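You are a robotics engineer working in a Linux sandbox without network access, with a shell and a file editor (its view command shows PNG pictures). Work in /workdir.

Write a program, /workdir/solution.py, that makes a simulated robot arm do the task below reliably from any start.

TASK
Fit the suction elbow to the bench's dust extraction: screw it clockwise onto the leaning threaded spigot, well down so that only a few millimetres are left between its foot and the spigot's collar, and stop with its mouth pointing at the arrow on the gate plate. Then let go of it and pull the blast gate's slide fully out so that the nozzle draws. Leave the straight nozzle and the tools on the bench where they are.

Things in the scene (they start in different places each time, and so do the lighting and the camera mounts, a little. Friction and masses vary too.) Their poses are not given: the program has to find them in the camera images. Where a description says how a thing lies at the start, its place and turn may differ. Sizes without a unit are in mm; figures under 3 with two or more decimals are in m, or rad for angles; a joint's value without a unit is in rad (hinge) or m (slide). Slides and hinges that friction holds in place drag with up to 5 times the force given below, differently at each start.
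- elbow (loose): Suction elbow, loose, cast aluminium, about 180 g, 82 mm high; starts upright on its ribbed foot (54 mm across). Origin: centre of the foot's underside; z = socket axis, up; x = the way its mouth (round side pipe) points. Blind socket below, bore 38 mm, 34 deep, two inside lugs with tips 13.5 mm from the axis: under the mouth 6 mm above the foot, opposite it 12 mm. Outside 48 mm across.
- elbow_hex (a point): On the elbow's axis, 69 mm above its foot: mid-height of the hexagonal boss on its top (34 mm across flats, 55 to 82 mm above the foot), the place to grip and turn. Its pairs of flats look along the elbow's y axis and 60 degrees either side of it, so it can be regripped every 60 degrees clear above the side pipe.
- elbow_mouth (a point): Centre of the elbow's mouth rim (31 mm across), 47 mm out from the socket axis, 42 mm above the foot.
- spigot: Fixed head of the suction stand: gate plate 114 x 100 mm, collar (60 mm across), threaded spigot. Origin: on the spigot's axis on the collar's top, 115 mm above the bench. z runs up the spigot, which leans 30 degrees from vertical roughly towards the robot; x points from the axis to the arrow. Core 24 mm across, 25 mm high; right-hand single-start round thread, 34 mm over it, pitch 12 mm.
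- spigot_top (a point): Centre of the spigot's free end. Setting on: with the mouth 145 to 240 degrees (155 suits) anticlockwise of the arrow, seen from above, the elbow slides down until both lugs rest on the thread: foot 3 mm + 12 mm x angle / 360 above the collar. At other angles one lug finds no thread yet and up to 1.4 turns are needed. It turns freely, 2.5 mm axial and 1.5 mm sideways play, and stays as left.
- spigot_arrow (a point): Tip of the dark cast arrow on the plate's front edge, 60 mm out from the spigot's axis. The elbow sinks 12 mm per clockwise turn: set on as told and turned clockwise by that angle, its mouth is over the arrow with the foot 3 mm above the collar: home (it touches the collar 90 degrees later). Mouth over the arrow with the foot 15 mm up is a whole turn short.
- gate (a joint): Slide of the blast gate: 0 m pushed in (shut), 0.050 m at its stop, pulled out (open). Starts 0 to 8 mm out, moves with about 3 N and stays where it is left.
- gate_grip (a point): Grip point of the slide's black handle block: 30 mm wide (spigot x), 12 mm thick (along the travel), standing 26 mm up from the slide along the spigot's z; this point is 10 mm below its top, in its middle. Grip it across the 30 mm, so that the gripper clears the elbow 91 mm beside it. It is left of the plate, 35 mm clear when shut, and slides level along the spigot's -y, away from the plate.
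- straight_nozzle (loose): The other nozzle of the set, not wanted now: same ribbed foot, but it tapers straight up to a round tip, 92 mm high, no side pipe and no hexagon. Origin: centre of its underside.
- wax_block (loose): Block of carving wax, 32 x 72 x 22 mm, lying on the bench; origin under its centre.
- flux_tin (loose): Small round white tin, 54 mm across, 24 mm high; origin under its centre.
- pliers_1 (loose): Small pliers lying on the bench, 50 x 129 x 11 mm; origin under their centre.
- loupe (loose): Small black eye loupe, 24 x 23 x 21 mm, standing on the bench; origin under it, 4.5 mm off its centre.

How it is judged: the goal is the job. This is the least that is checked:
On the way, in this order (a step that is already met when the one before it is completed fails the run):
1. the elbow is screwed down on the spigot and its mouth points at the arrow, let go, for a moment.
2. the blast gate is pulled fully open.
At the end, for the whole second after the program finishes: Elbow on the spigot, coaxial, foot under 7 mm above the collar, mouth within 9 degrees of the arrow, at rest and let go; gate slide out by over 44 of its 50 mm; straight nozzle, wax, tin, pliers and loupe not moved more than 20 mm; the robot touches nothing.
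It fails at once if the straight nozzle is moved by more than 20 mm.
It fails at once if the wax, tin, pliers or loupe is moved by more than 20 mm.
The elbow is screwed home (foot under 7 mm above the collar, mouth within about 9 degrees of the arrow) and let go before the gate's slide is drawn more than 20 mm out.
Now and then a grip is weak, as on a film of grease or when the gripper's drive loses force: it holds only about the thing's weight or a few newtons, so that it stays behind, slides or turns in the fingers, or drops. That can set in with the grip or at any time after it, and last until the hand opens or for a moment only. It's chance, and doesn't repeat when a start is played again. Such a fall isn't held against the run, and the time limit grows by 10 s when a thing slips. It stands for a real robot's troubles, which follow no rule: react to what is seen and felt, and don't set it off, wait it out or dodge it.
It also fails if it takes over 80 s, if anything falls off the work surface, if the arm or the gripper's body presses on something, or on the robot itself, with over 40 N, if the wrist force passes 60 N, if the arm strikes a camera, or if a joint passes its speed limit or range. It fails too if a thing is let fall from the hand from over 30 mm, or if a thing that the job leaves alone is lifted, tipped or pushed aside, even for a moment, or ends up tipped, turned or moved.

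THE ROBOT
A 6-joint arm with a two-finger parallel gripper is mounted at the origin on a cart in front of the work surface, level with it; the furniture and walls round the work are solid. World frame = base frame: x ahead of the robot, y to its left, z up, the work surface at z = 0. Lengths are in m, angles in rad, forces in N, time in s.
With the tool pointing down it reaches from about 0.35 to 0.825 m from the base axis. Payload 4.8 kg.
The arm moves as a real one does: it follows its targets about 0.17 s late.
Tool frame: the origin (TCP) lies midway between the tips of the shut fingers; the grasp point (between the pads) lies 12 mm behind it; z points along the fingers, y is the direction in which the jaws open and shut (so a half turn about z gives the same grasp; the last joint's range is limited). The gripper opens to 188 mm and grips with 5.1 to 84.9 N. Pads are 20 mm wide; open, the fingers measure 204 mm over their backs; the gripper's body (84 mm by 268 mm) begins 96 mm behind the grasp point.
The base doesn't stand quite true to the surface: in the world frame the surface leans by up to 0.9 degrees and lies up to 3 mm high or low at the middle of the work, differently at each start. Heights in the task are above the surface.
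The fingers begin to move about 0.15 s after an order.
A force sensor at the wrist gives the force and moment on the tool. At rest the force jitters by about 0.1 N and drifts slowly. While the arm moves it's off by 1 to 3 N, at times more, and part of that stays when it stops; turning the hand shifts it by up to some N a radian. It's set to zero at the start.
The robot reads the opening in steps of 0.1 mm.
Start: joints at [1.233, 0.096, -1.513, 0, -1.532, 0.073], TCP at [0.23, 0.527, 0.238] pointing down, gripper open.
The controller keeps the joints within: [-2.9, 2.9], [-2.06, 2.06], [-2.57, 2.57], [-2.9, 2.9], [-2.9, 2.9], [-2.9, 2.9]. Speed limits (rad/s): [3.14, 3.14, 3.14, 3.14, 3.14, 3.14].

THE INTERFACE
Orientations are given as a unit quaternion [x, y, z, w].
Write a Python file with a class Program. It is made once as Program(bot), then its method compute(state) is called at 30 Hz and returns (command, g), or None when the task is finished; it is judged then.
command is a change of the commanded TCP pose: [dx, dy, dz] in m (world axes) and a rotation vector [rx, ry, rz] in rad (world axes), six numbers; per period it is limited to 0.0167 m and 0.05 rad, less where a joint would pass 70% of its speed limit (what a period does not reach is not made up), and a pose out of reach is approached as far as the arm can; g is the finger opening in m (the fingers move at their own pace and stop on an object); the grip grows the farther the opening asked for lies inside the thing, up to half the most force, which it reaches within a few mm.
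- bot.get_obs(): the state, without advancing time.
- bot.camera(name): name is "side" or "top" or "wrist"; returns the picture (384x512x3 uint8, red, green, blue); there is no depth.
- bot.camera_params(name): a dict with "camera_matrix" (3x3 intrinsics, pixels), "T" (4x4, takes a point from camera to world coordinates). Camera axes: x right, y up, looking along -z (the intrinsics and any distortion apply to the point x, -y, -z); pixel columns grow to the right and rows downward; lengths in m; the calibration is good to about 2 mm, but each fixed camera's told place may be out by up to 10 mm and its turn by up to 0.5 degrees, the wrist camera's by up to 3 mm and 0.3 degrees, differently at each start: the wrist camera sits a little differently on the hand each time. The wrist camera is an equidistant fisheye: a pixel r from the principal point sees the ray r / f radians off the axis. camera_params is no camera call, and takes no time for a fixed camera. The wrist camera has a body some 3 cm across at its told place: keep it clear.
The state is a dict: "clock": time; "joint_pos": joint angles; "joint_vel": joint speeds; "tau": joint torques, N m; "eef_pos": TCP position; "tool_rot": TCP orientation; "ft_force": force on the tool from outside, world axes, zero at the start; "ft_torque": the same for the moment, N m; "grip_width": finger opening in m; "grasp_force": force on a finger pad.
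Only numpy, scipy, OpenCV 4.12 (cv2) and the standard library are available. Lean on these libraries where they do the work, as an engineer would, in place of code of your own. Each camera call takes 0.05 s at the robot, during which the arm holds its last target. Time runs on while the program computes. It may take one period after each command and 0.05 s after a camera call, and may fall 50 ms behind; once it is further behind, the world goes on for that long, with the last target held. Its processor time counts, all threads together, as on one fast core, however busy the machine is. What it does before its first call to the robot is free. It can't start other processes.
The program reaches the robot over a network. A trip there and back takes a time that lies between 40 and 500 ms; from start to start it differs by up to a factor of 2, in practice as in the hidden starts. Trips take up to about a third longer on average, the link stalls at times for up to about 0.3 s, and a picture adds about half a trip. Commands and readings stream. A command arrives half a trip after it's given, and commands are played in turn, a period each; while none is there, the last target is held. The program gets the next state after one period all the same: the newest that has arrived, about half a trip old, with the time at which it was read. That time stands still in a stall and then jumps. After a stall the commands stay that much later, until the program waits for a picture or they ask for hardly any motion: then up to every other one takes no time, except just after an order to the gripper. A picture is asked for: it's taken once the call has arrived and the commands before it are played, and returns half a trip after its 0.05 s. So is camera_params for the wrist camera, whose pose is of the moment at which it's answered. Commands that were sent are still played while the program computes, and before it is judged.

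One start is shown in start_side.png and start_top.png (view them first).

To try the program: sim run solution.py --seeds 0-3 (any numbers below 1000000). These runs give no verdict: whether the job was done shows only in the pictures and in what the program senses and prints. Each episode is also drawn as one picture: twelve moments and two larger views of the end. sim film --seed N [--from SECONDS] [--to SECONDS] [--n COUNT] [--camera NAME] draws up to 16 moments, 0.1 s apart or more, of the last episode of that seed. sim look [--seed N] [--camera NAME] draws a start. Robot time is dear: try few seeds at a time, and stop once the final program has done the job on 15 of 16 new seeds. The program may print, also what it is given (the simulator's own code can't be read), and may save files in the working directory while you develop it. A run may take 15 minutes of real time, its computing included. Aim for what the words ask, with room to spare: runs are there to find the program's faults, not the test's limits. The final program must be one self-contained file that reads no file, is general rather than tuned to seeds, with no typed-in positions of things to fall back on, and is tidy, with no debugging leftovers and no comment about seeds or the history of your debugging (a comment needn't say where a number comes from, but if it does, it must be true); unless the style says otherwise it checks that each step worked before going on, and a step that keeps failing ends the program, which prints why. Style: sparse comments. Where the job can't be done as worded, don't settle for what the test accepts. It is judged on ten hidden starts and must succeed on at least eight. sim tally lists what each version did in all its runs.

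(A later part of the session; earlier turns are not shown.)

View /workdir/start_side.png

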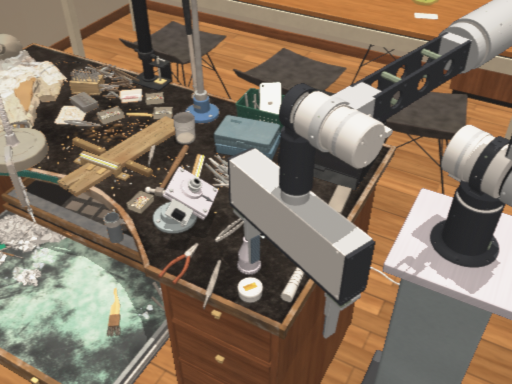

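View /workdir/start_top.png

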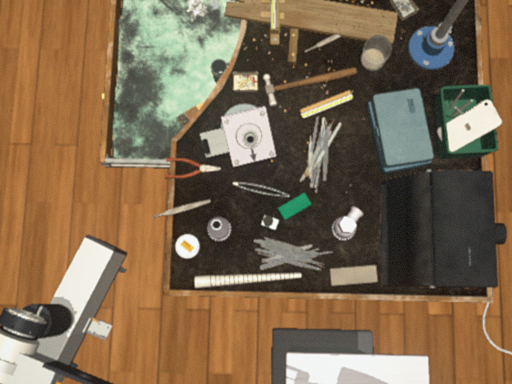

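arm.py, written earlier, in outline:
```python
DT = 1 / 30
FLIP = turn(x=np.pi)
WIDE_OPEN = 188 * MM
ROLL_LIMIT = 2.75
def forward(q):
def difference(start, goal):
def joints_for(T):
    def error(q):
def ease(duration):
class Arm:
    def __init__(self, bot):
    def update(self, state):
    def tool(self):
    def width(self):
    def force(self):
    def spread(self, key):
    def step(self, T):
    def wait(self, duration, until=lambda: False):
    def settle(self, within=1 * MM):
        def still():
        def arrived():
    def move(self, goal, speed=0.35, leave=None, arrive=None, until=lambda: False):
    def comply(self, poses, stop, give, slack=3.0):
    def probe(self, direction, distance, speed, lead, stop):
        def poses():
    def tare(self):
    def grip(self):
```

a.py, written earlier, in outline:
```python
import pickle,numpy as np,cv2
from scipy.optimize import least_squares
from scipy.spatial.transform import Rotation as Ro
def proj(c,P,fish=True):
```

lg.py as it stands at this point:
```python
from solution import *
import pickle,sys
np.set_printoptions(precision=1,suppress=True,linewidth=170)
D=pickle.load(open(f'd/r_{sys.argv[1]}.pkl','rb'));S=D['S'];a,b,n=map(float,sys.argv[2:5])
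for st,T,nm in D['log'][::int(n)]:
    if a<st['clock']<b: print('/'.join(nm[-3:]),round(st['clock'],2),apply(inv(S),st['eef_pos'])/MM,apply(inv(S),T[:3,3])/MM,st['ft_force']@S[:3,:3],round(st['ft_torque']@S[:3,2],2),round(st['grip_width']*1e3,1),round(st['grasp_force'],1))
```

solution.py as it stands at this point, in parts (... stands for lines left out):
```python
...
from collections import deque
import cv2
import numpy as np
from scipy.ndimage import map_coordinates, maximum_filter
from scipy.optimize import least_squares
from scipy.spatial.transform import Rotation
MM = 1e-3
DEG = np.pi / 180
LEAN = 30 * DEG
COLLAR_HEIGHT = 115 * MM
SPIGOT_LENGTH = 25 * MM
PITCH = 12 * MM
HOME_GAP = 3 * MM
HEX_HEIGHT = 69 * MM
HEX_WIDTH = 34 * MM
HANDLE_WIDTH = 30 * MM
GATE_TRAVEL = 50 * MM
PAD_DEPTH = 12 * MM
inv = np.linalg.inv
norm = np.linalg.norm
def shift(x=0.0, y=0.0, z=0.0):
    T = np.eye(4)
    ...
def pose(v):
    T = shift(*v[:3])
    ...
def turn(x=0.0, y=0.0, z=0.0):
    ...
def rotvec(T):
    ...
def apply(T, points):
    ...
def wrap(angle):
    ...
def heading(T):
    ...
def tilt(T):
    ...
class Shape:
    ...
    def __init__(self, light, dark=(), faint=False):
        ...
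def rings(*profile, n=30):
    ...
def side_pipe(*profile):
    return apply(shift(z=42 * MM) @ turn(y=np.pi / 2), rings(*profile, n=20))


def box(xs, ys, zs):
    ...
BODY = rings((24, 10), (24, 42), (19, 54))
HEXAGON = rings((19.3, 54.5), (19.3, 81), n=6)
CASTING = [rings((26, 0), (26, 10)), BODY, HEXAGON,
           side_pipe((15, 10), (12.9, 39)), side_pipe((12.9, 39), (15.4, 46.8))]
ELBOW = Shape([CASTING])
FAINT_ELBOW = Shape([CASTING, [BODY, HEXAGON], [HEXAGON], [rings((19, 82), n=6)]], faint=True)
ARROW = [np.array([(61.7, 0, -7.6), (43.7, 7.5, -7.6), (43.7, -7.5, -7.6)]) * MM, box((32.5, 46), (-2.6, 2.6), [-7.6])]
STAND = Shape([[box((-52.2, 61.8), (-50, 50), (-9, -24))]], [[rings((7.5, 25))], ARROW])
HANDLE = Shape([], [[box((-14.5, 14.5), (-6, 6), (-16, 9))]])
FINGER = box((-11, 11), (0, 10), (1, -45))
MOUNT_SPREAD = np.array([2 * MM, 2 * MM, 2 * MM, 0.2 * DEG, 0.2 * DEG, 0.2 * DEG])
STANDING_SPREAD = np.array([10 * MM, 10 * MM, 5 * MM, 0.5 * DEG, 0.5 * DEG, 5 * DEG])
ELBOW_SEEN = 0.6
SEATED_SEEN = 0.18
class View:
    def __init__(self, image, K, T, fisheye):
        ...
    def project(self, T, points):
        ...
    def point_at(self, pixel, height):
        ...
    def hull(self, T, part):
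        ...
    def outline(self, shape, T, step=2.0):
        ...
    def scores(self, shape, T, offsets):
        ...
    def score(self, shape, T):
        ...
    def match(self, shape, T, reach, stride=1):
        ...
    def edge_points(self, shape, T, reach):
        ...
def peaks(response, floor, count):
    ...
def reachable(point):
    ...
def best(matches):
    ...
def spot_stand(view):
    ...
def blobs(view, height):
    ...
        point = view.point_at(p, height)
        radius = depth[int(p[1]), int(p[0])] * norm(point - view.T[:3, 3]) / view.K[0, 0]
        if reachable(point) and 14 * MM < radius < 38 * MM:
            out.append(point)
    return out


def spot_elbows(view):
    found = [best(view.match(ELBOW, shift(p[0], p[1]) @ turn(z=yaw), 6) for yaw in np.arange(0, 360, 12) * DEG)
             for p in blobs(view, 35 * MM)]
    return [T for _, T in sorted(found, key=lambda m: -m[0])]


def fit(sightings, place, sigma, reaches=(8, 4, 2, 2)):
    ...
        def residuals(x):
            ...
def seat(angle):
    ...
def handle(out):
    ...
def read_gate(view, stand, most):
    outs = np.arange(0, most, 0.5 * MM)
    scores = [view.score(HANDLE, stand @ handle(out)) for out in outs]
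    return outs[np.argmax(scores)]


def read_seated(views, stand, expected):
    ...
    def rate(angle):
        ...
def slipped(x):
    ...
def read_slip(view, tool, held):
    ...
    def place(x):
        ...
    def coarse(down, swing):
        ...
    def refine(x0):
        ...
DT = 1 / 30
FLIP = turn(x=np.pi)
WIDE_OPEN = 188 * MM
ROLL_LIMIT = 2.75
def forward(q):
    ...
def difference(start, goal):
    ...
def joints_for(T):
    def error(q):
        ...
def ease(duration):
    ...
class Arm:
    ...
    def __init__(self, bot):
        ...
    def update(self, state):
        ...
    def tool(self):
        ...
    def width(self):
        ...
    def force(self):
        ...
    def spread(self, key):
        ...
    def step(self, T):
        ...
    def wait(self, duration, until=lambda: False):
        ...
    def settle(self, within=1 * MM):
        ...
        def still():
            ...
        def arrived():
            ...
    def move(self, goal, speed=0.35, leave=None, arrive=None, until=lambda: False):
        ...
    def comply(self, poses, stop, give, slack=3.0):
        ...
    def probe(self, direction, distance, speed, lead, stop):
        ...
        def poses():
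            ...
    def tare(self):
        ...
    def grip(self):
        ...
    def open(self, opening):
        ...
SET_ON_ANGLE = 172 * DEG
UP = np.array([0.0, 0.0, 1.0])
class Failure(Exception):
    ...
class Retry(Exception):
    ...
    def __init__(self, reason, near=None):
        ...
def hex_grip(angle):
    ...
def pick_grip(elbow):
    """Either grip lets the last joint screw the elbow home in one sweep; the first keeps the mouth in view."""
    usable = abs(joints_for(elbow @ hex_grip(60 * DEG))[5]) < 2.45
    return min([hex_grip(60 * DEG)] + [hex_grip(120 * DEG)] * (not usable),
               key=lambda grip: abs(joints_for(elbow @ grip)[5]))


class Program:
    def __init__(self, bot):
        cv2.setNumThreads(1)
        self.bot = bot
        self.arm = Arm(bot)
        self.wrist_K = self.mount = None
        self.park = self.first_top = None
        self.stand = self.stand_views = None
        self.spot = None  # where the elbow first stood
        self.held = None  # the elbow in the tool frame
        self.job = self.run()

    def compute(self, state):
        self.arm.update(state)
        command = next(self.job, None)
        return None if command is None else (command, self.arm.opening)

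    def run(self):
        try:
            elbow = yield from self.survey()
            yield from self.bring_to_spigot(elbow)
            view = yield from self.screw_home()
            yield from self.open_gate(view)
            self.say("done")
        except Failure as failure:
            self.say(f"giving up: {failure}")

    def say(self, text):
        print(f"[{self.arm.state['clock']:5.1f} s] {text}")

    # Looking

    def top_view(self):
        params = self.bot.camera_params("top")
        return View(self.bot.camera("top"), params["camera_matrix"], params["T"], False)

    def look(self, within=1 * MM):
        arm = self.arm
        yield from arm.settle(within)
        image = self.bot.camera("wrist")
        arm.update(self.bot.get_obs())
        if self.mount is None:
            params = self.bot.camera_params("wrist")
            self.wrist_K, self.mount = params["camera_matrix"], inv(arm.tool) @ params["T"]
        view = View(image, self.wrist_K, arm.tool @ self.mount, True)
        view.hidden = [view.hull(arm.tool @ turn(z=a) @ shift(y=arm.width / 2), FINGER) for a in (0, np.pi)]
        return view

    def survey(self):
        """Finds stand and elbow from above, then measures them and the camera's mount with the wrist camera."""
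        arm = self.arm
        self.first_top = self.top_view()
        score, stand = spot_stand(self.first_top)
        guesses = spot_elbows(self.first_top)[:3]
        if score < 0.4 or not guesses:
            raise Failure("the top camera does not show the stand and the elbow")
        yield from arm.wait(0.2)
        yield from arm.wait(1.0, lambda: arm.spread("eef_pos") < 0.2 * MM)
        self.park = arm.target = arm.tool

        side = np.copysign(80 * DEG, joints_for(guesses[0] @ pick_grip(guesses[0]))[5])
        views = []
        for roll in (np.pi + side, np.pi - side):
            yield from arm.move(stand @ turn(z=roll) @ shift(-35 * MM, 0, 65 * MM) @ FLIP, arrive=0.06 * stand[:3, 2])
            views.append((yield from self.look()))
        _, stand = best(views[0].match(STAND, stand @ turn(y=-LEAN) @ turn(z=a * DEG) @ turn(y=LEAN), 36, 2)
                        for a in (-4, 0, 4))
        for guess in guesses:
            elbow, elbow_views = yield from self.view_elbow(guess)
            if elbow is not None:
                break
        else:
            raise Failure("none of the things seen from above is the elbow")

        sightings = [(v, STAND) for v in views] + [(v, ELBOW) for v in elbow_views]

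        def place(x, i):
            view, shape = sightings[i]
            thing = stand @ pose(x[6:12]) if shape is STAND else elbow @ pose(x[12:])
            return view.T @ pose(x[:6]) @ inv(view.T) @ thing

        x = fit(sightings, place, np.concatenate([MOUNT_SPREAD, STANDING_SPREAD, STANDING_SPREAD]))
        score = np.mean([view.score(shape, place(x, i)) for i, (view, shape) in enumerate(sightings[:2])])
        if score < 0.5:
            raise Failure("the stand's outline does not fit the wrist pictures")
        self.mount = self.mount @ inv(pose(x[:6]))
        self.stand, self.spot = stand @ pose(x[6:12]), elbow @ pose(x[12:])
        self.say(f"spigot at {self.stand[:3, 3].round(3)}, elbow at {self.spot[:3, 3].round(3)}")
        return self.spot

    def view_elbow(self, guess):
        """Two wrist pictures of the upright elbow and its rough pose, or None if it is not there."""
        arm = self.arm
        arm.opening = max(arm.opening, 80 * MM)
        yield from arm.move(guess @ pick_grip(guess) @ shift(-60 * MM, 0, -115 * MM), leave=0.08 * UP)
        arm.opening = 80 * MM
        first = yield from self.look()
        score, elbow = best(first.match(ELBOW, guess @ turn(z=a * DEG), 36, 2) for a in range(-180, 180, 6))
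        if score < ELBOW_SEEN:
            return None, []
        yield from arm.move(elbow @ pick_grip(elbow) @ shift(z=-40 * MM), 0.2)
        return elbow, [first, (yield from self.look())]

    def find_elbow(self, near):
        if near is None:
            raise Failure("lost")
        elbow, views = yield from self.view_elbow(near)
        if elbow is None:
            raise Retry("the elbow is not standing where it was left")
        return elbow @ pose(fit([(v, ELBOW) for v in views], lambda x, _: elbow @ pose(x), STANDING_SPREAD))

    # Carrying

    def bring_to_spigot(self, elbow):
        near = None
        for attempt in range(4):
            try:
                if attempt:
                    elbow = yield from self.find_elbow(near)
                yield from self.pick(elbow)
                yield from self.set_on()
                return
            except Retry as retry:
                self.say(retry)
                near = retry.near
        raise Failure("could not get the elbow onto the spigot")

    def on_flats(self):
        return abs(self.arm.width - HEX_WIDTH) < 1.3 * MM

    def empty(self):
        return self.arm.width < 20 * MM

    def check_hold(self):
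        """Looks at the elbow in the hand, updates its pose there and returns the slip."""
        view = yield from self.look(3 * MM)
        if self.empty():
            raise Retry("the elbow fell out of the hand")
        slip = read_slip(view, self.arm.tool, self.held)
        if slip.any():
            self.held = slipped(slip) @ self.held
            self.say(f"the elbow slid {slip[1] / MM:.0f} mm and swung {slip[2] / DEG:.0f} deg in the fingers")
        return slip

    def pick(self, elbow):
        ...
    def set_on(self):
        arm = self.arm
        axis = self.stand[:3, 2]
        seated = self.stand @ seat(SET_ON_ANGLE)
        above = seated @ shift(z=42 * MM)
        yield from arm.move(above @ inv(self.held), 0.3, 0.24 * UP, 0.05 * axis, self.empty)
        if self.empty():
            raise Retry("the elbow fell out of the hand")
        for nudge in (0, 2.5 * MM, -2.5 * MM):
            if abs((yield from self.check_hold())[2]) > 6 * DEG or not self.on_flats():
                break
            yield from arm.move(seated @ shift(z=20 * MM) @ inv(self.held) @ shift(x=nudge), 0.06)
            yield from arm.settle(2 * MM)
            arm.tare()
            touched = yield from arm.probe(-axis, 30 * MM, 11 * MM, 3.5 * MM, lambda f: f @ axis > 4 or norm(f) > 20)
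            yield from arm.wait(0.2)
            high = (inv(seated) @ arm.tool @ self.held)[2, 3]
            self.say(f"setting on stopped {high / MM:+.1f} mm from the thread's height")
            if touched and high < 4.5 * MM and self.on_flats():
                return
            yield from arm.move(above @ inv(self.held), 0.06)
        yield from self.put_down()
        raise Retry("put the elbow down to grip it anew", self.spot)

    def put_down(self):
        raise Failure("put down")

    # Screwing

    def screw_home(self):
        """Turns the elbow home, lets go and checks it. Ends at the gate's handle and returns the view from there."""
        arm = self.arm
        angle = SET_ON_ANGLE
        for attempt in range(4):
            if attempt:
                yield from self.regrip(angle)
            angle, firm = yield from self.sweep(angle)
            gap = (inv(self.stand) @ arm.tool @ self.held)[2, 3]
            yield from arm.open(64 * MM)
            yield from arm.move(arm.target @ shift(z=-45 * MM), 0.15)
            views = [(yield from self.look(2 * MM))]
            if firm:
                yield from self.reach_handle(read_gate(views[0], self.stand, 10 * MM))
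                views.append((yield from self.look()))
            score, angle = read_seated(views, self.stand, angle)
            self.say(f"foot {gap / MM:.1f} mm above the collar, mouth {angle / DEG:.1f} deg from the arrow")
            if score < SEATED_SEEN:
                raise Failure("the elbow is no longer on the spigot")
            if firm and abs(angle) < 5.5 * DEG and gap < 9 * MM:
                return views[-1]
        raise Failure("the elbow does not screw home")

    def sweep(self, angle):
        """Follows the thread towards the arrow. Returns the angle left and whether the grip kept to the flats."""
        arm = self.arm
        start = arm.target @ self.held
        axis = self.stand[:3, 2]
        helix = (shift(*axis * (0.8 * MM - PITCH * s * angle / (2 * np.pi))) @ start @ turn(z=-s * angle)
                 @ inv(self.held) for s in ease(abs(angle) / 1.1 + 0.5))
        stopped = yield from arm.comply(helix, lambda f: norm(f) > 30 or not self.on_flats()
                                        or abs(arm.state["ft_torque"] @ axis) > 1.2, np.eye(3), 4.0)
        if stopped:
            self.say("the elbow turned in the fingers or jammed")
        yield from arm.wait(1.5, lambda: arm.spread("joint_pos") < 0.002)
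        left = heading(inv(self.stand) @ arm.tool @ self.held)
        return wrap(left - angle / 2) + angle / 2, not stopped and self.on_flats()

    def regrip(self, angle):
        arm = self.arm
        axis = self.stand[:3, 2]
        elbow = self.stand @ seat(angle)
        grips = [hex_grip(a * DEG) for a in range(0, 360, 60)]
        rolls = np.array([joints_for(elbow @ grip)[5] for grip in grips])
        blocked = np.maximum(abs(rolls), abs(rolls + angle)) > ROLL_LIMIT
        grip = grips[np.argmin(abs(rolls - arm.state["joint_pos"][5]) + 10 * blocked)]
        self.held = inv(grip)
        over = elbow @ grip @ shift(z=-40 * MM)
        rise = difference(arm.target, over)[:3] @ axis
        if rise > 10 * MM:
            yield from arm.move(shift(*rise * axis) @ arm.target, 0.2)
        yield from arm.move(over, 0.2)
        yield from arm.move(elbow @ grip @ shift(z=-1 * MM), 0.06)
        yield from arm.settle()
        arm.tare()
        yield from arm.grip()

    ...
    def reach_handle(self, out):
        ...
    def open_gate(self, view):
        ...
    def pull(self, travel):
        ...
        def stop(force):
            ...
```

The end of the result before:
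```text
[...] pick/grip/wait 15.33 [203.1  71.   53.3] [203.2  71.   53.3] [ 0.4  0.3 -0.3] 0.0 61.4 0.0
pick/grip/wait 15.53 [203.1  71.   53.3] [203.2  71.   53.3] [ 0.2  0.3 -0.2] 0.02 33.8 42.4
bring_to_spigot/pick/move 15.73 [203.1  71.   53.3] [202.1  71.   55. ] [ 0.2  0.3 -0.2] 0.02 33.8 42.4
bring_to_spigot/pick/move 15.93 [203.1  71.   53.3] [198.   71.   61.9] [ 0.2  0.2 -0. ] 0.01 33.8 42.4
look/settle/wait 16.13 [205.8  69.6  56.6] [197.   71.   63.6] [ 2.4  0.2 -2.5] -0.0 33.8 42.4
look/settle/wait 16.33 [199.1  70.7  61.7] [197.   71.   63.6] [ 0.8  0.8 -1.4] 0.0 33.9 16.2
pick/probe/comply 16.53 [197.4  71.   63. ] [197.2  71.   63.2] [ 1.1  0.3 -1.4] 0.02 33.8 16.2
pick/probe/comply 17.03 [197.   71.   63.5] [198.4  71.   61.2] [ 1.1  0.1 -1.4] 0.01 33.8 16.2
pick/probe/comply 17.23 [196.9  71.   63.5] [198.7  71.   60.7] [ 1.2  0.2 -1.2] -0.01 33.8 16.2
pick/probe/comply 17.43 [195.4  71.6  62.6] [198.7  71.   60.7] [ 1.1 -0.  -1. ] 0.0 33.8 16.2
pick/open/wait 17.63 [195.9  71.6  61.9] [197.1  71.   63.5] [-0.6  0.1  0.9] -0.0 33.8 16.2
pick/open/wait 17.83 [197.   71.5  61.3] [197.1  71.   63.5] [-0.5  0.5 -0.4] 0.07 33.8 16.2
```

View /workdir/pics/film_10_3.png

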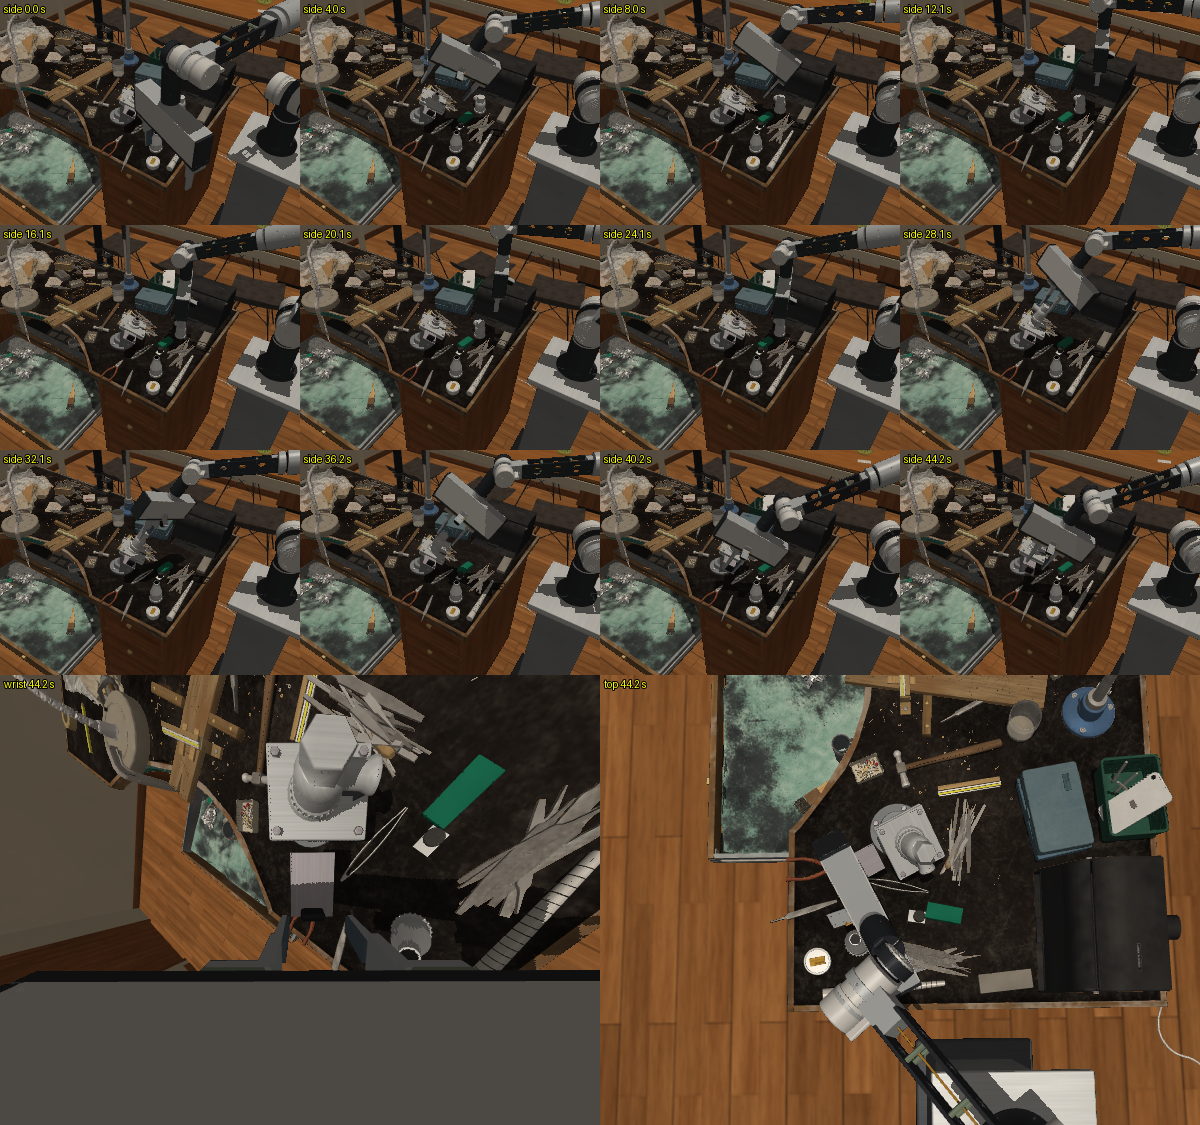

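```bash
cd /workdir; cat > ed.py <<'E'
def edit(f,*pairs):
    s=open(f).read()
    for p in pairs:
        if len(p)==2:
            assert s.count(p[0])==1,(s.count(p[0]),p[0]); s=s.replace(*p)
        else:
            a=s.index(p[0]);b=s.index(p[1],a);s=s[:a]+p[2]+s[b:]
    open(f,'w').write(s)
E
python3 - <<'E'
from ed import edit
edit('solution.py',
('        helix = (','        if stopped:','''        # Starting 2 mm up in the thread's play takes off the load left from setting on.
        helix = (shift(*axis * ((2 - 1.5 * s) * MM - PITCH * s * angle / (2 * np.pi))) @ start @ turn(z=-s * angle)
                 @ inv(self.held) for s in ease(abs(angle) / 1.1 + 0.5))

        def stop(force):
            return norm(force) > 42 or abs(arm.state["ft_torque"] @ axis) > 1.2 or not self.on_flats()

        stopped = yield from arm.comply(helix, stop, np.eye(3) - 0.8 * np.outer(axis, axis), 4.0)
'''),
('    def find_elbow','    # Carrying','''    def find_elbow(self, near):
        elbow, views = yield from self.view_elbow(near)
        if elbow is None:
            raise Retry("the elbow is not standing where it was expected")
        return elbow @ pose(fit([(v, ELBOW) for v in views], lambda x, _: elbow @ pose(x), STANDING_SPREAD))

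    def find_fallen(self):
        """Clears the top camera's view and returns the elbow's rough pose, or None if it landed on the spigot."""
        arm = self.arm
        yield from arm.open(80 * MM)
        yield from arm.move(self.park, leave=-0.2 * arm.target[:3, 2])
        yield from arm.settle(5 * MM)
        view = self.top_view()
        change = cv2.GaussianBlur(np.log((view.grey + 30) / (self.first_top.grey + 30)), (0, 0), 1)
        if change[self.bore_pixel] > 0.6:
            return None

        def new(point):
            column, row = np.rint(view.project(np.eye(4), point[None])[0]).astype(int)
            gain = cv2.getRectSubPix(change, (25, 25), (int(column), int(row)))
            return np.mean(gain > 0.4) > 0.15 or norm(point[:2] - self.spot[:2, 3]) < 40 * MM

        points = list(filter(new, blobs(view, 35 * MM)))
        if not points:
            raise Failure("the fallen elbow is not to be seen")
        return spot_elbows(view, points)[0]

'''),
('''                if attempt:
                    elbow = yield from self.find_elbow(near)
''','''                if attempt:
                    if near is None:
                        near = yield from self.find_fallen()
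                    if near is None:
                        return False
                    elbow = yield from self.find_elbow(near)
'''),
('''                yield from self.set_on()
                return
''','''                yield from self.set_on()
                return True
'''),
('''    def bring_to_spigot(self, elbow):
''','''    def bring_to_spigot(self, elbow):
        """Gets the elbow onto the spigot. Returns whether it is still in the hand."""
'''),
('''            yield from self.bring_to_spigot(elbow)
            view = yield from self.screw_home()
''','''            in_hand = yield from self.bring_to_spigot(elbow)
            view = yield from self.screw_home(in_hand)
'''),
('def screw_home(self):','def screw_home(self, in_hand):'),
('''        angle = SET_ON_ANGLE
        for attempt in range(4):
            if attempt:
''','''        angle = SET_ON_ANGLE
        if not in_hand:
            views = []
            for x in (0, -130 * MM):
                yield from arm.move(self.stand @ turn(z=angle + 60 * DEG) @ shift(x, 0, 125 * MM) @ FLIP, leave=0.1 * UP)
                views.append((yield from self.look()))
            _, angle = read_seated(views, self.stand, angle)
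        for attempt in range(4):
            if attempt or not in_hand:
'''),
('''        raise Failure("put down")
''','''        arm = self.arm
        grip = hex_grip(np.round(heading(inv(self.held)) / (60 * DEG)) * 60 * DEG)
        over = shift(z=32 * MM) @ self.spot @ pick_grip(self.spot)
        yield from arm.move(over, 0.25, 0.03 * self.stand[:3, 2], 0.22 * UP, self.empty)
        self.held = inv(grip)
        _, down, swing = yield from self.check_hold()
        # The elbow rights itself from a small tilt, so the hand only takes out the rest.
        level = over @ inv(slipped([0, down, swing - np.clip(swing, -8 * DEG, 8 * DEG)]))
        yield from arm.move(shift(z=-18 * MM) @ level, 0.06)
        yield from arm.settle(3 * MM)
        arm.tare()
        yield from arm.probe(-UP, 20 * MM, 12 * MM, 3.5 * MM, lambda f: f[2] > 3)
        yield from arm.open(80 * MM)
        elbow = arm.tool @ self.held
        return shift(*elbow[:2, 3], self.spot[2, 3]) @ turn(z=heading(elbow))
'''),
('''        yield from self.put_down()
        raise Retry("put the elbow down to grip it anew", self.spot)''','''        raise Retry("put the elbow down to grip it anew", (yield from self.put_down()))'''),
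('shift(z=42 * MM)\n','shift(z=35 * MM)\n'),
('def spot_elbows(view):','def spot_elbows(view, points):'),
('for p in blobs(view, 35 * MM)]','for p in points]'),
('spot_elbows(self.first_top)[:3]','spot_elbows(self.first_top, blobs(self.first_top, 35 * MM))[:3]'),
('''        yield from arm.wait(0.2)
        yield from arm.wait(1.0''','''        column, row = self.first_top.project(stand, SPIGOT_LENGTH * UP[None])[0]
        self.bore_pixel = round(row), round(column)
        yield from arm.wait(0.2)
        yield from arm.wait(1.0'''),
('self.stand = self.stand_views = None','self.stand = self.bore_pixel = None'),
('''        yield from arm.move(elbow @ grip @ shift(z=-1 * MM), 0.06)
        yield from arm.settle()
        arm.tare()
''','''        yield from arm.settle(3 * MM)
        arm.tare()
        if (yield from arm.probe(-axis, 38 * MM, 25 * MM, 5 * MM, lambda f: norm(f) > 8)):
            raise Failure("the elbow does not sit on the thread")
        yield from arm.settle()
'''),
('''    outs = np.arange(0, most''','''    stand = view.match(STAND, stand, 4)[1]
    outs = np.arange(0, most'''),
('gap < 9 * MM','gap < 8 * MM'),
)
E
cat > t5.py <<'E'
from solution import *
import pickle,glob
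np.set_printoptions(precision=2,suppress=True,linewidth=170)
for f in glob.glob('d/r_*'):
    D=pickle.load(open(f,'rb'));S=D['S'];V=[View(v['im'],v['K'],v['T'],v['fish']) for v in D['views']]
    g=spot_elbows(V[0],blobs(V[0],.035))
    print(f,[round(float(read_gate(v,S,.054)/MM),1) for v in V[-3:]],np.array([V[0].score(ELBOW,T) for T in g[:3]]),'nozzle as elbow',np.array([best(v.match(ELBOW,g[1]@turn(z=a*DEG),20,2) for a in range(0,360,6))[0] for v in V[1:5]]),best(V[3].match(ELBOW,g[0]@turn(z=a*DEG),36,2) for a in range(0,360,6))[0])
E
OMP_NUM_THREADS=1 python3 t5.py
cat > hook_drop.py <<'E'
HK={'n':0,'done':False}
def hook(s,r,names):
    if 'set_on' in names and not HK['done']:
        d=norm(s.arm.tool[:2,3]-s.stand[:2,3]);lim={27394:.2,27132:.10,26702:.05,28791:.17}[int(REC['views'][0]['T'][0,3]*1e5)]
        if d<lim or HK['n']:
            HK['n']+=1
            if HK['n']>9: HK['done']=True
            return r[0],.038
    return r
E
cat solution.py dbg.py hook_drop.py > dev_drop.py; sim run dev_drop.py --seeds 2,3,5
```

```text
d/r_27394.pkl [0.0, 2.5, 49.5] [0.8  0.63 0.5 ] nozzle as elbow [0.3 0.5 0.  0. ] 0.7919984897758809
d/r_27132.pkl [4.0, 6.5, 51.5] [0.8  0.59 0.5 ] nozzle as elbow [0.14 0.75 0.59 0.7 ] 0.8004265318473125
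d/r_26702.pkl [0.0, 2.5, 50.5] [0.82 0.59 0.53] nozzle as elbow [0.76 0.13 0.72 0.76] 0.8016240668501602
d/r_28791.pkl [1.5, 4.5, 52.0] [0.78 0.58 0.51] nozzle as elbow [0.78 0.14 0.17 0.01] 0.7653070414613157
seed 2: ran (50.11 s, 1.4 s of it while the program computed)
  peaks (forces smoothed over 0.04 s; joint_speed as a share of its limit): {'wrist_N': 28.0, 'joint_speed': 0.52}
  printed:
    [ 13.7 s] spigot at [0.601 0.272 0.116], elbow at [ 0.445  0.    -0.   ]
    [ 19.4 s] the elbow fell out of the hand
    [ 35.2 s] setting on stopped +0.7 mm from the thread's height
       seated score 0.41
    [ 42.7 s] foot 4.4 mm above the collar, mouth -1.2 deg from the arrow
    [ 48.7 s] gate 50 mm out
    [ 48.7 s] done
    id 27394
seed 3: ran (41.45 s, 1.03 s of it while the program computed)
  peaks (forces smoothed over 0.04 s; joint_speed as a share of its limit): {'wrist_N': 3.6, 'joint_speed': 0.51}
  printed:
    [ 13.4 s] spigot at [0.582 0.193 0.116], elbow at [ 0.438  0.035 -0.   ]
    [ 18.9 s] the elbow fell out of the hand
    [ 25.8 s] the elbow is not standing where it was expected
    [ 32.9 s] the elbow is not standing where it was expected
    [ 40.0 s] the elbow is not standing where it was expected
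    [ 40.0 s] giving up: could not get the elbow onto the spigot
    id 27132
seed 5: ran (46.08 s, 1.21 s of it while the program computed)
  peaks (forces smoothed over 0.04 s; joint_speed as a share of its limit): {'wrist_N': 3.94, 'joint_speed': 0.53}
  printed:
    [ 13.9 s] spigot at [0.618 0.233 0.114], elbow at [0.395 0.34  0.003]
    [ 24.2 s] setting on stopped -11.9 mm from the thread's height
    [ 26.0 s] the elbow fell out of the hand
    [ 32.0 s] the elbow is not standing where it was expected
    [ 38.1 s] the elbow is not standing where it was expected
    [ 44.6 s] the elbow is not standing where it was expected
    [ 44.6 s] giving up: could not get the elbow onto the spigot
    id 26702
seed 2 drawn, picture: /workdir/pics/film_13_2.png
seed 3 drawn, picture: /workdir/pics/film_13_3.png
seed 5 drawn, picture: /workdir/pics/film_13_5.png
3 run
```

View /workdir/pics/film_13_5.png

```bash
cd /workdir; cat > vw.py <<'E'
import pickle,sys,cv2,numpy as np
I=[]
for a in sys.argv[1:]:
    k,ix=a.split(':');D=pickle.load(open(f'd/r_{k}.pkl','rb'));print([(i,v['t']) for i,v in enumerate(D['views'])])
    I+=[D['views'][int(i)]['im'][...,::-1] for i in ix.split(',')]
while len(I)%3: I.append(I[0]*0)
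cv2.imwrite('m.png',np.vstack([np.hstack(I[i:i+3]) for i in range(0,len(I),3)]))
E
python3 vw.py 27132:6,7,9 26702:6,8,9; python3 lg.py 26702 18.5 23 6
```

View /workdir/m.png

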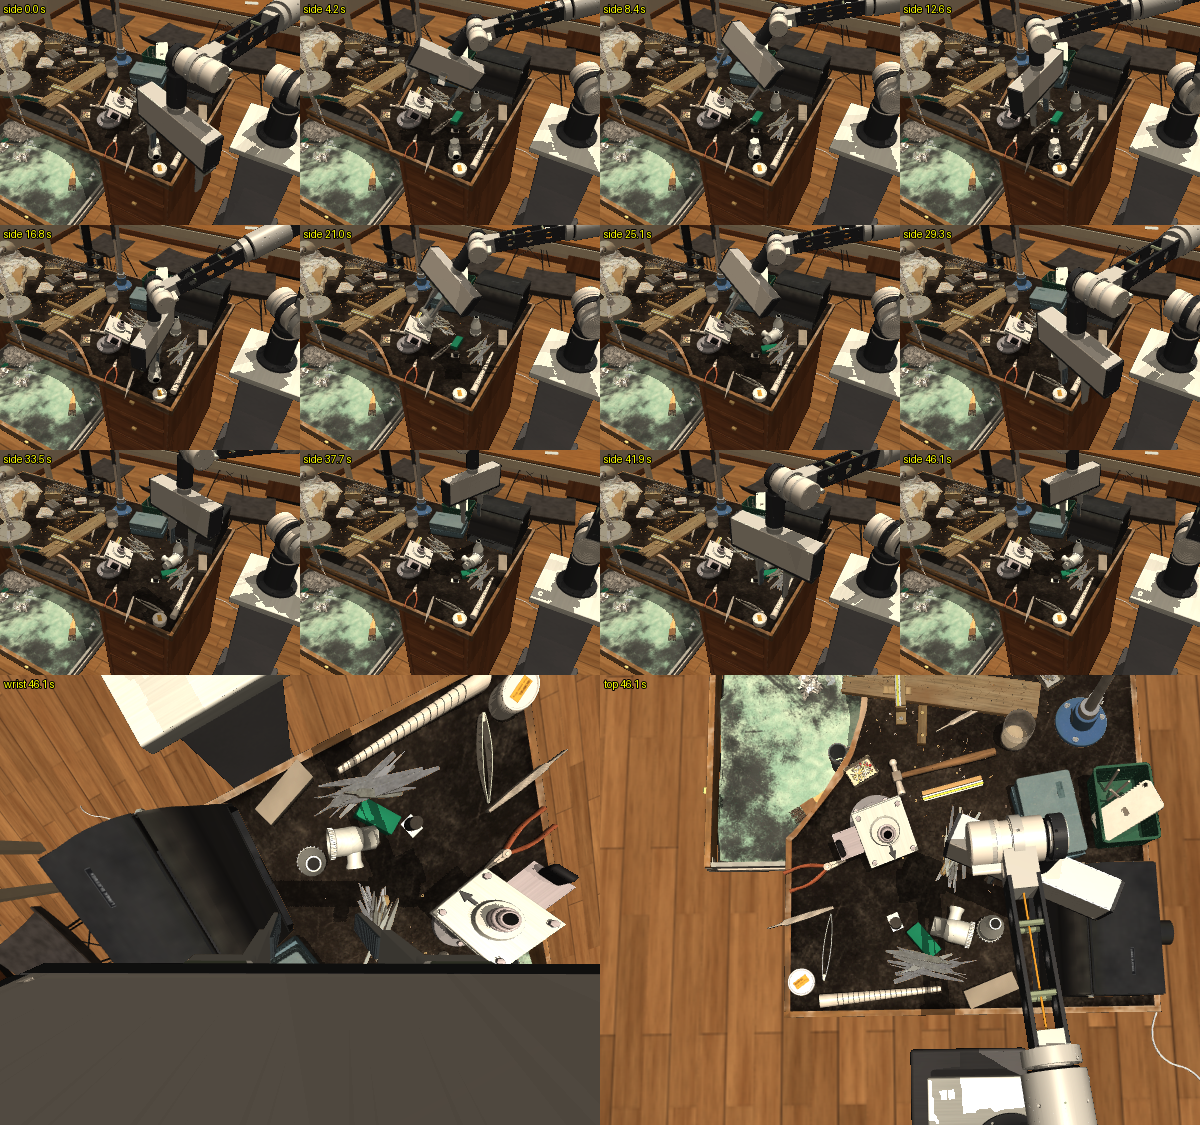

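```text
[(0, 0.0), (1, 5.3167), (2, 8.775), (3, 11.675), (4, 13.4), (5, 16.5417), (6, 18.95), (7, 21.9833), (8, 25.775), (9, 29.025), (10, 32.875), (11, 36.1), (12, 39.9667)]
[(0, 0.0), (1, 6.075), (2, 9.725), (3, 12.1917), (4, 13.8667), (5, 17.0417), (6, 20.0333), (7, 25.975), (8, 28.9417), (9, 31.9667), (10, 34.6083), (11, 38.0667), (12, 40.8667), (13, 44.5583)]
bring_to_spigot/set_on/move 18.57 [ 43.1 -94.5 173.9] [ 11.5 -33.1 147.3] [-0.6  0.6 -2. ] 0.02 33.8 42.3
bring_to_spigot/set_on/move 18.77 [ 21.  -53.9 162.7] [  1.6  -5.2 118.3] [-0.1  1.3 -1.8] 0.02 33.8 42.3
bring_to_spigot/set_on/move 18.98 [  5.2 -18.1 140.3] [  0.   -0.  102.5] [ 0.4 -0.1 -2. ] -0.0 33.8 42.3
look/settle/wait 19.18 [  0.1   2.1 116.7] [  0.   -0.  101.7] [ 1.6  0.1 -3. ] -0.0 33.8 42.3
look/settle/wait 19.38 [ -1.4   4.1 107.4] [  0.   -0.  101.7] [ 0.7  0.2 -2.3] 0.02 33.8 42.3
look/settle/wait 19.57 [ -0.5   3.5 103.5] [  0.   -0.  101.7] [ 0.9  1.  -1.8] 0.03 33.8 42.3
look/settle/wait 19.77 [ -0.1   1.5 102.2] [  0.   -0.  101.7] [ 0.5  0.4 -1.9] 0.03 33.8 42.3
bring_to_spigot/set_on/move 20.31 [ -0.   -0.  101.7] [-0.  -0.  97.8] [ 1.1  0.4 -1.6] 0.02 33.8 42.3
bring_to_spigot/set_on/move 20.51 [ -0.3  -0.1 100.7] [ 0.  -0.  88.1] [ 0.8  0.4 -1.5] 0.02 33.8 42.3
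set_on/settle/wait 20.71 [ 0.1 -0.5 92.8] [ 0.  -0.  86.7] [ 2.   1.2 -2.1] 0.03 33.8 42.3
set_on/settle/wait 20.91 [-0.3 -0.8 87.6] [ 0.  -0.  86.7] [1.1 0.5 0.3] 0.02 37.4 0.2
set_on/probe/comply 21.11 [-0.7 -0.8 87. ] [ 0.  -0.  84.9] [0.  0.4 0.4] 0.02 38.0 0.0
set_on/probe/comply 21.31 [-0.5 -0.8 86.2] [ 0.  -0.  82.7] [-0.4  0.6  0.3] 0.02 8.3 0.0
set_on/probe/comply 21.51 [-0.4 -0.9 84.1] [ 0.  -0.  80.5] [0.1 0.3 0.1] 0.01 0.4 0.0
set_on/probe/comply 21.71 [-0.4 -0.4 81.9] [ 0.  -0.  78.3] [0.2 0.3 0.2] 0.01 0.4 0.0
set_on/probe/comply 21.91 [ 0.  -0.1 79.5] [ 0.  -0.  76.1] [0.  0.1 0. ] 0.01 0.4 0.0
set_on/probe/comply 22.11 [-0.  -0.  77.3] [ 0.  -0.  73.9] [-0.1  0.1 -0.2] 0.02 0.4 0.0
set_on/probe/comply 22.31 [-0.  -0.  75.1] [ 0.  -0.  71.7] [ 0.1  0.  -0.2] 0.01 0.4 0.0
set_on/probe/comply 22.51 [-0.  -0.1 72.9] [ 0.  -0.  69.5] [0.5 0.5 0.3] 0.02 0.4 0.0
set_on/probe/comply 22.71 [-0.  -0.1 70.7] [ 0.  -0.  67.3] [ 0.2 -0.   0.1] 0.02 0.4 0.0
set_on/probe/comply 22.91 [ 0.  -0.1 68.5] [ 0.  -0.  65.1] [0.3 0.  0.1] 0.02 0.4 0.0
```

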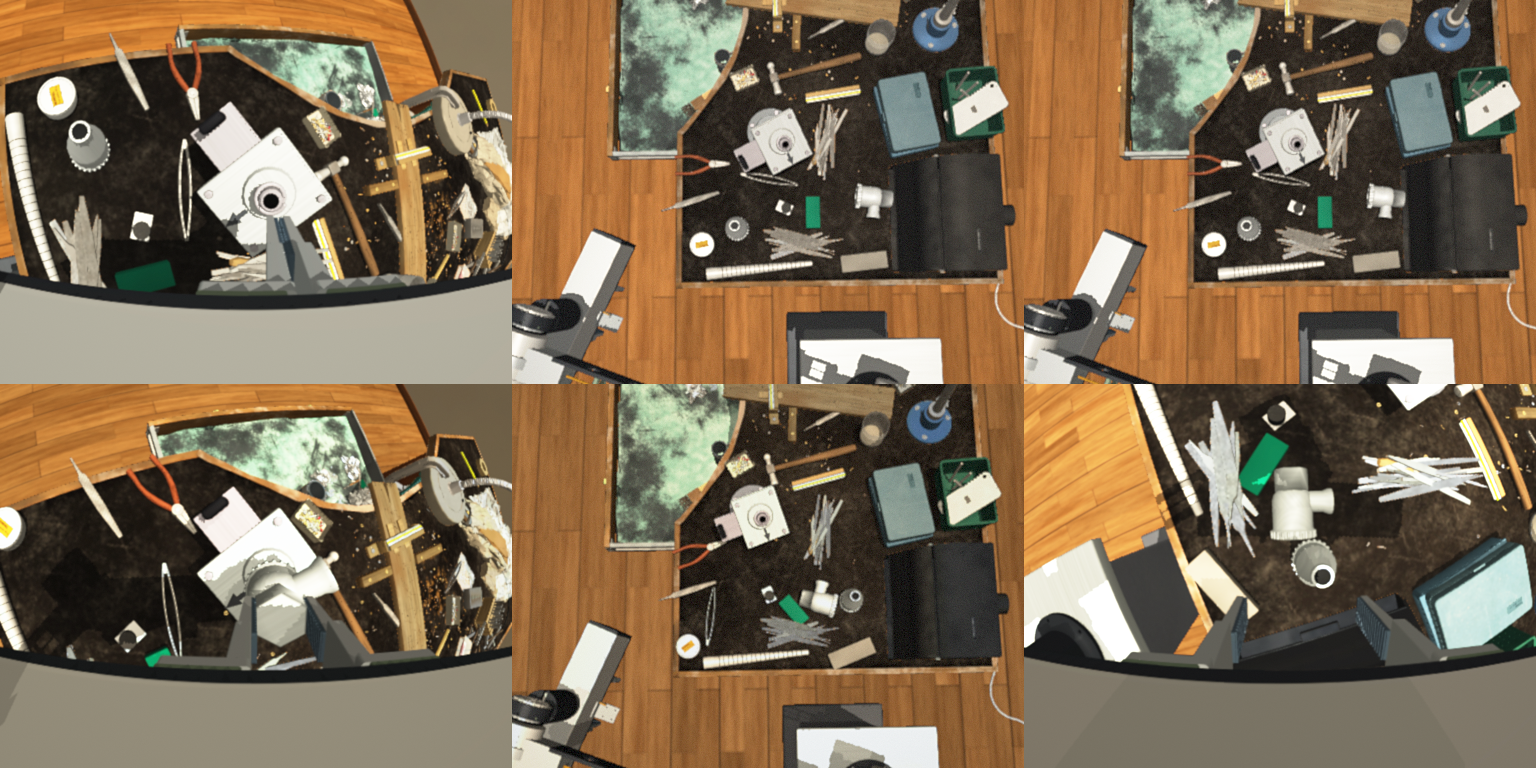

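```bash
cd /workdir; cat > t5.py <<'E'
from solution import *
import pickle,glob
np.set_printoptions(precision=2,suppress=True,linewidth=170)
for f in glob.glob('d/r_*'):
    D=pickle.load(open(f,'rb'));S=D['S'];V=[View(v['im'],v['K'],v['T'],v['fish']) for v in D['views']]
    g=spot_elbows(V[0],blobs(V[0],.035));print(f)
    for T in g[:4]: print(T[:2,3],round(V[0].score(ELBOW,T),2),np.array([best(v.match(ELBOW,T@turn(z=a*DEG),20,2) for a in range(0,360,6))[0] for v in V if v.fisheye]))
E
OMP_NUM_THREADS=1 python3 t5.py; mkdir -p keep; cp d/r_27132.pkl d/r_26702.pkl keep/
python3 - <<'E'
from ed import edit
edit('solution.py',
('''            touched = yield from arm.probe(-axis, 30 * MM, 11 * MM, 3.5 * MM, lambda f: f @ axis > 4 or norm(f) > 20)
            yield from arm.wait(0.2)
''','''            touched = yield from arm.probe(-axis, 30 * MM, 11 * MM, 3.5 * MM,
                                           lambda f: f @ axis > 4 or norm(f) > 20 or self.empty())
            yield from arm.wait(0.2)
            self.check_not_fallen()
'''),
('''self.empty)
        if self.empty():
            raise Retry("the elbow fell out of the hand")
''','''self.empty)
'''),
('''        view = yield from self.look(3 * MM)
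        if self.empty():
            raise Retry("the elbow fell out of the hand")
''','''        self.check_not_fallen()
        view = yield from self.look(3 * MM)
        self.check_not_fallen()
'''),
('''    def check_hold(''','''    def check_not_fallen(self):
        if self.empty():
            raise Retry("the elbow fell out of the hand")

    def check_hold('''))
E
cat solution.py dbg.py > dev.py; sim run dev.py --seeds 10-17 | grep -v drawn
```

```text
d/r_27394.pkl
[0.45 0.  ] 0.8 [0.7  0.   0.79 0.77 0.54 0.   0.16 0.2  0.18 0.   0.   0.   0.  ]
[0.45 0.32] 0.63 [0.3  0.5  0.   0.   0.   0.5  0.59 0.54 0.6  0.5  0.54 0.53 0.51]
[0.61 0.24] 0.5 [0.31 0.37 0.3  0.43 0.44 0.31 0.36 0.19 0.14 0.28 0.28 0.26 0.3 ]
[0.59 0.1 ] 0.49 [0.31 0.18 0.34 0.3  0.3  0.16 0.42 0.21 0.2  0.18 0.41 0.   0.  ]
d/r_27132.pkl
[0.44 0.03] 0.8 [0.79 0.22 0.8  0.74 0.47 0.16 0.33 0.33 0.33]
[0.41 0.29] 0.59 [0.14 0.76 0.6  0.7  0.8  0.59 0.13 0.14 0.14]
[0.59 0.14] 0.5 [0.4  0.39 0.46 0.36 0.38 0.35 0.35 0.34 0.34]
[0.32 0.  ] 0.5 [0.   0.42 0.33 0.2  0.12 0.   0.28 0.27 0.27]
d/r_26702.pkl
[0.39 0.34] 0.82 [0.14 0.74 0.8  0.81 0.49 0.19 0.22 0.   0.22 0.22]
[0.44 0.04] 0.59 [0.76 0.13 0.72 0.76 0.75 0.01 0.01 0.56 0.53 0.53]
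[0.62 0.19] 0.53 [0.4  0.34 0.18 0.01 0.01 0.23 0.3  0.48 0.29 0.28]
[0.58 0.09] 0.49 [0.34 0.25 0.36 0.14 0.14 0.15 0.14 0.46 0.4  0.39]
d/r_28791.pkl
[0.41 0.31] 0.78 [0.14 0.75 0.77 0.68 0.46 0.14 0.23 0.16 0.14]
[ 0.47 -0.  ] 0.58 [0.78 0.14 0.17 0.01 0.01 0.01 0.15 0.   0.  ]
[0.61 0.19] 0.51 [0.4  0.34 0.29 0.32 0.37 0.25 0.34 0.24 0.38]
[0.58 0.09] 0.48 [0.35 0.3  0.31 0.2  0.26 0.36 0.43 0.4  0.  ]
seed 10: ran (47.13 s, 1.45 s of it while the program computed)
  peaks (forces smoothed over 0.04 s; joint_speed as a share of its limit): {'wrist_N': 25.19, 'joint_speed': 0.5}
  printed:
    [ 14.3 s] spigot at [0.622 0.224 0.114], elbow at [0.397 0.303 0.003]
    [ 17.5 s] the elbow slid 12 mm and swung -0 deg in the fingers
    [ 20.0 s] the grip on the elbow did not hold
    [ 32.3 s] setting on stopped +1.0 mm from the thread's height
       seated score 0.32
    [ 40.2 s] foot 4.8 mm above the collar, mouth -1.0 deg from the arrow
    [ 45.7 s] gate 52 mm out
    [ 45.7 s] done
    id 29412
seed 11: ran (39.06 s, 1.24 s of it while the program computed)
  peaks (forces smoothed over 0.04 s; joint_speed as a share of its limit): {'wrist_N': 31.1, 'joint_speed': 0.51}
  printed:
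    [ 13.9 s] spigot at [0.583 0.239 0.113], elbow at [0.418 0.36  0.   ]
    [ 23.7 s] setting on stopped +2.4 mm from the thread's height
       seated score 0.3
    [ 32.2 s] foot 6.4 mm above the collar, mouth -1.9 deg from the arrow
    [ 37.6 s] gate 50 mm out
    [ 37.6 s] done
    id 25722
seed 12: ran (36.22 s, 1.29 s of it while the program computed)
  peaks (forces smoothed over 0.04 s; joint_speed as a share of its limit): {'wrist_N': 24.9, 'joint_speed': 0.51}
  printed:
    [ 12.9 s] spigot at [0.569 0.224 0.118], elbow at [0.496 0.023 0.007]
    [ 21.7 s] setting on stopped +1.9 mm from the thread's height
       seated score 0.35
    [ 29.9 s] foot 5.7 mm above the collar, mouth -1.3 deg from the arrow
    [ 34.8 s] gate 52 mm out
    [ 34.8 s] done
    id 25504
seed 13: ran (38.62 s, 1.12 s of it while the program computed)
  peaks (forces smoothed over 0.04 s; joint_speed as a share of its limit): {'wrist_N': 26.8, 'joint_speed': 0.5}
  printed:
    [ 13.9 s] spigot at [0.621 0.236 0.116], elbow at [0.443 0.042 0.004]
    [ 23.0 s] setting on stopped +1.5 mm from the thread's height
       seated score 0.4
    [ 30.9 s] foot 5.4 mm above the collar, mouth -1.1 deg from the arrow
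    [ 37.2 s] gate 50 mm out
    [ 37.2 s] done
    id 30259
seed 14: ran (36.98 s, 1.08 s of it while the program computed)
  peaks (forces smoothed over 0.04 s; joint_speed as a share of its limit): {'wrist_N': 27.42, 'joint_speed': 0.59}
  printed:
    [ 13.5 s] spigot at [0.624 0.196 0.116], elbow at [0.419 0.317 0.001]
    [ 22.5 s] setting on stopped +1.4 mm from the thread's height
       seated score 0.4
    [ 30.4 s] foot 5.2 mm above the collar, mouth -1.3 deg from the arrow
    [ 35.6 s] gate 51 mm out
    [ 35.6 s] done
    id 25610
seed 15: ran (63.2 s, 1.9 s of it while the program computed)
  peaks (forces smoothed over 0.04 s; joint_speed as a share of its limit): {'wrist_N': 24.29, 'joint_speed': 0.5}
  printed:
    [ 13.2 s] spigot at [0.6   0.259 0.115], elbow at [0.428 0.345 0.002]
    [ 21.8 s] setting on stopped +5.8 mm from the thread's height
    [ 26.1 s] setting on stopped +5.5 mm from the thread's height
    [ 30.3 s] setting on stopped +5.6 mm from the thread's height
    [ 33.7 s] the elbow slid 5 mm and swung -0 deg in the fingers
    [ 36.8 s] put the elbow down to grip it anew
    [ 48.5 s] setting on stopped +1.5 mm from the thread's height
       seated score 0.5
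    [ 56.1 s] foot 5.3 mm above the collar, mouth -1.1 deg from the arrow
    [ 61.8 s] gate 50 mm out
    [ 61.8 s] done
    id 26857
seed 16: ran (35.42 s, 1.18 s of it while the program computed)
  peaks (forces smoothed over 0.04 s; joint_speed as a share of its limit): {'wrist_N': 23.57, 'joint_speed': 0.54}
  printed:
    [ 12.4 s] spigot at [0.606 0.211 0.118], elbow at [0.486 0.05  0.006]
    [ 21.1 s] setting on stopped +1.7 mm from the thread's height
       seated score 0.46
    [ 28.9 s] foot 5.5 mm above the collar, mouth -1.9 deg from the arrow
    [ 34.1 s] gate 51 mm out
    [ 34.1 s] done
    id 26442
seed 17: ran (36.76 s, 1.23 s of it while the program computed)
  peaks (forces smoothed over 0.04 s; joint_speed as a share of its limit): {'wrist_N': 26.86, 'joint_speed': 0.57}
  printed:
    [ 13.1 s] spigot at [0.608 0.19  0.117], elbow at [0.394 0.306 0.006]
    [ 22.0 s] setting on stopped +2.4 mm from the thread's height
       seated score 0.36
    [ 30.1 s] foot 6.4 mm above the collar, mouth -1.0 deg from the arrow
    [ 35.4 s] gate 51 mm out
    [ 35.4 s] done
    id 28035
8 run
```

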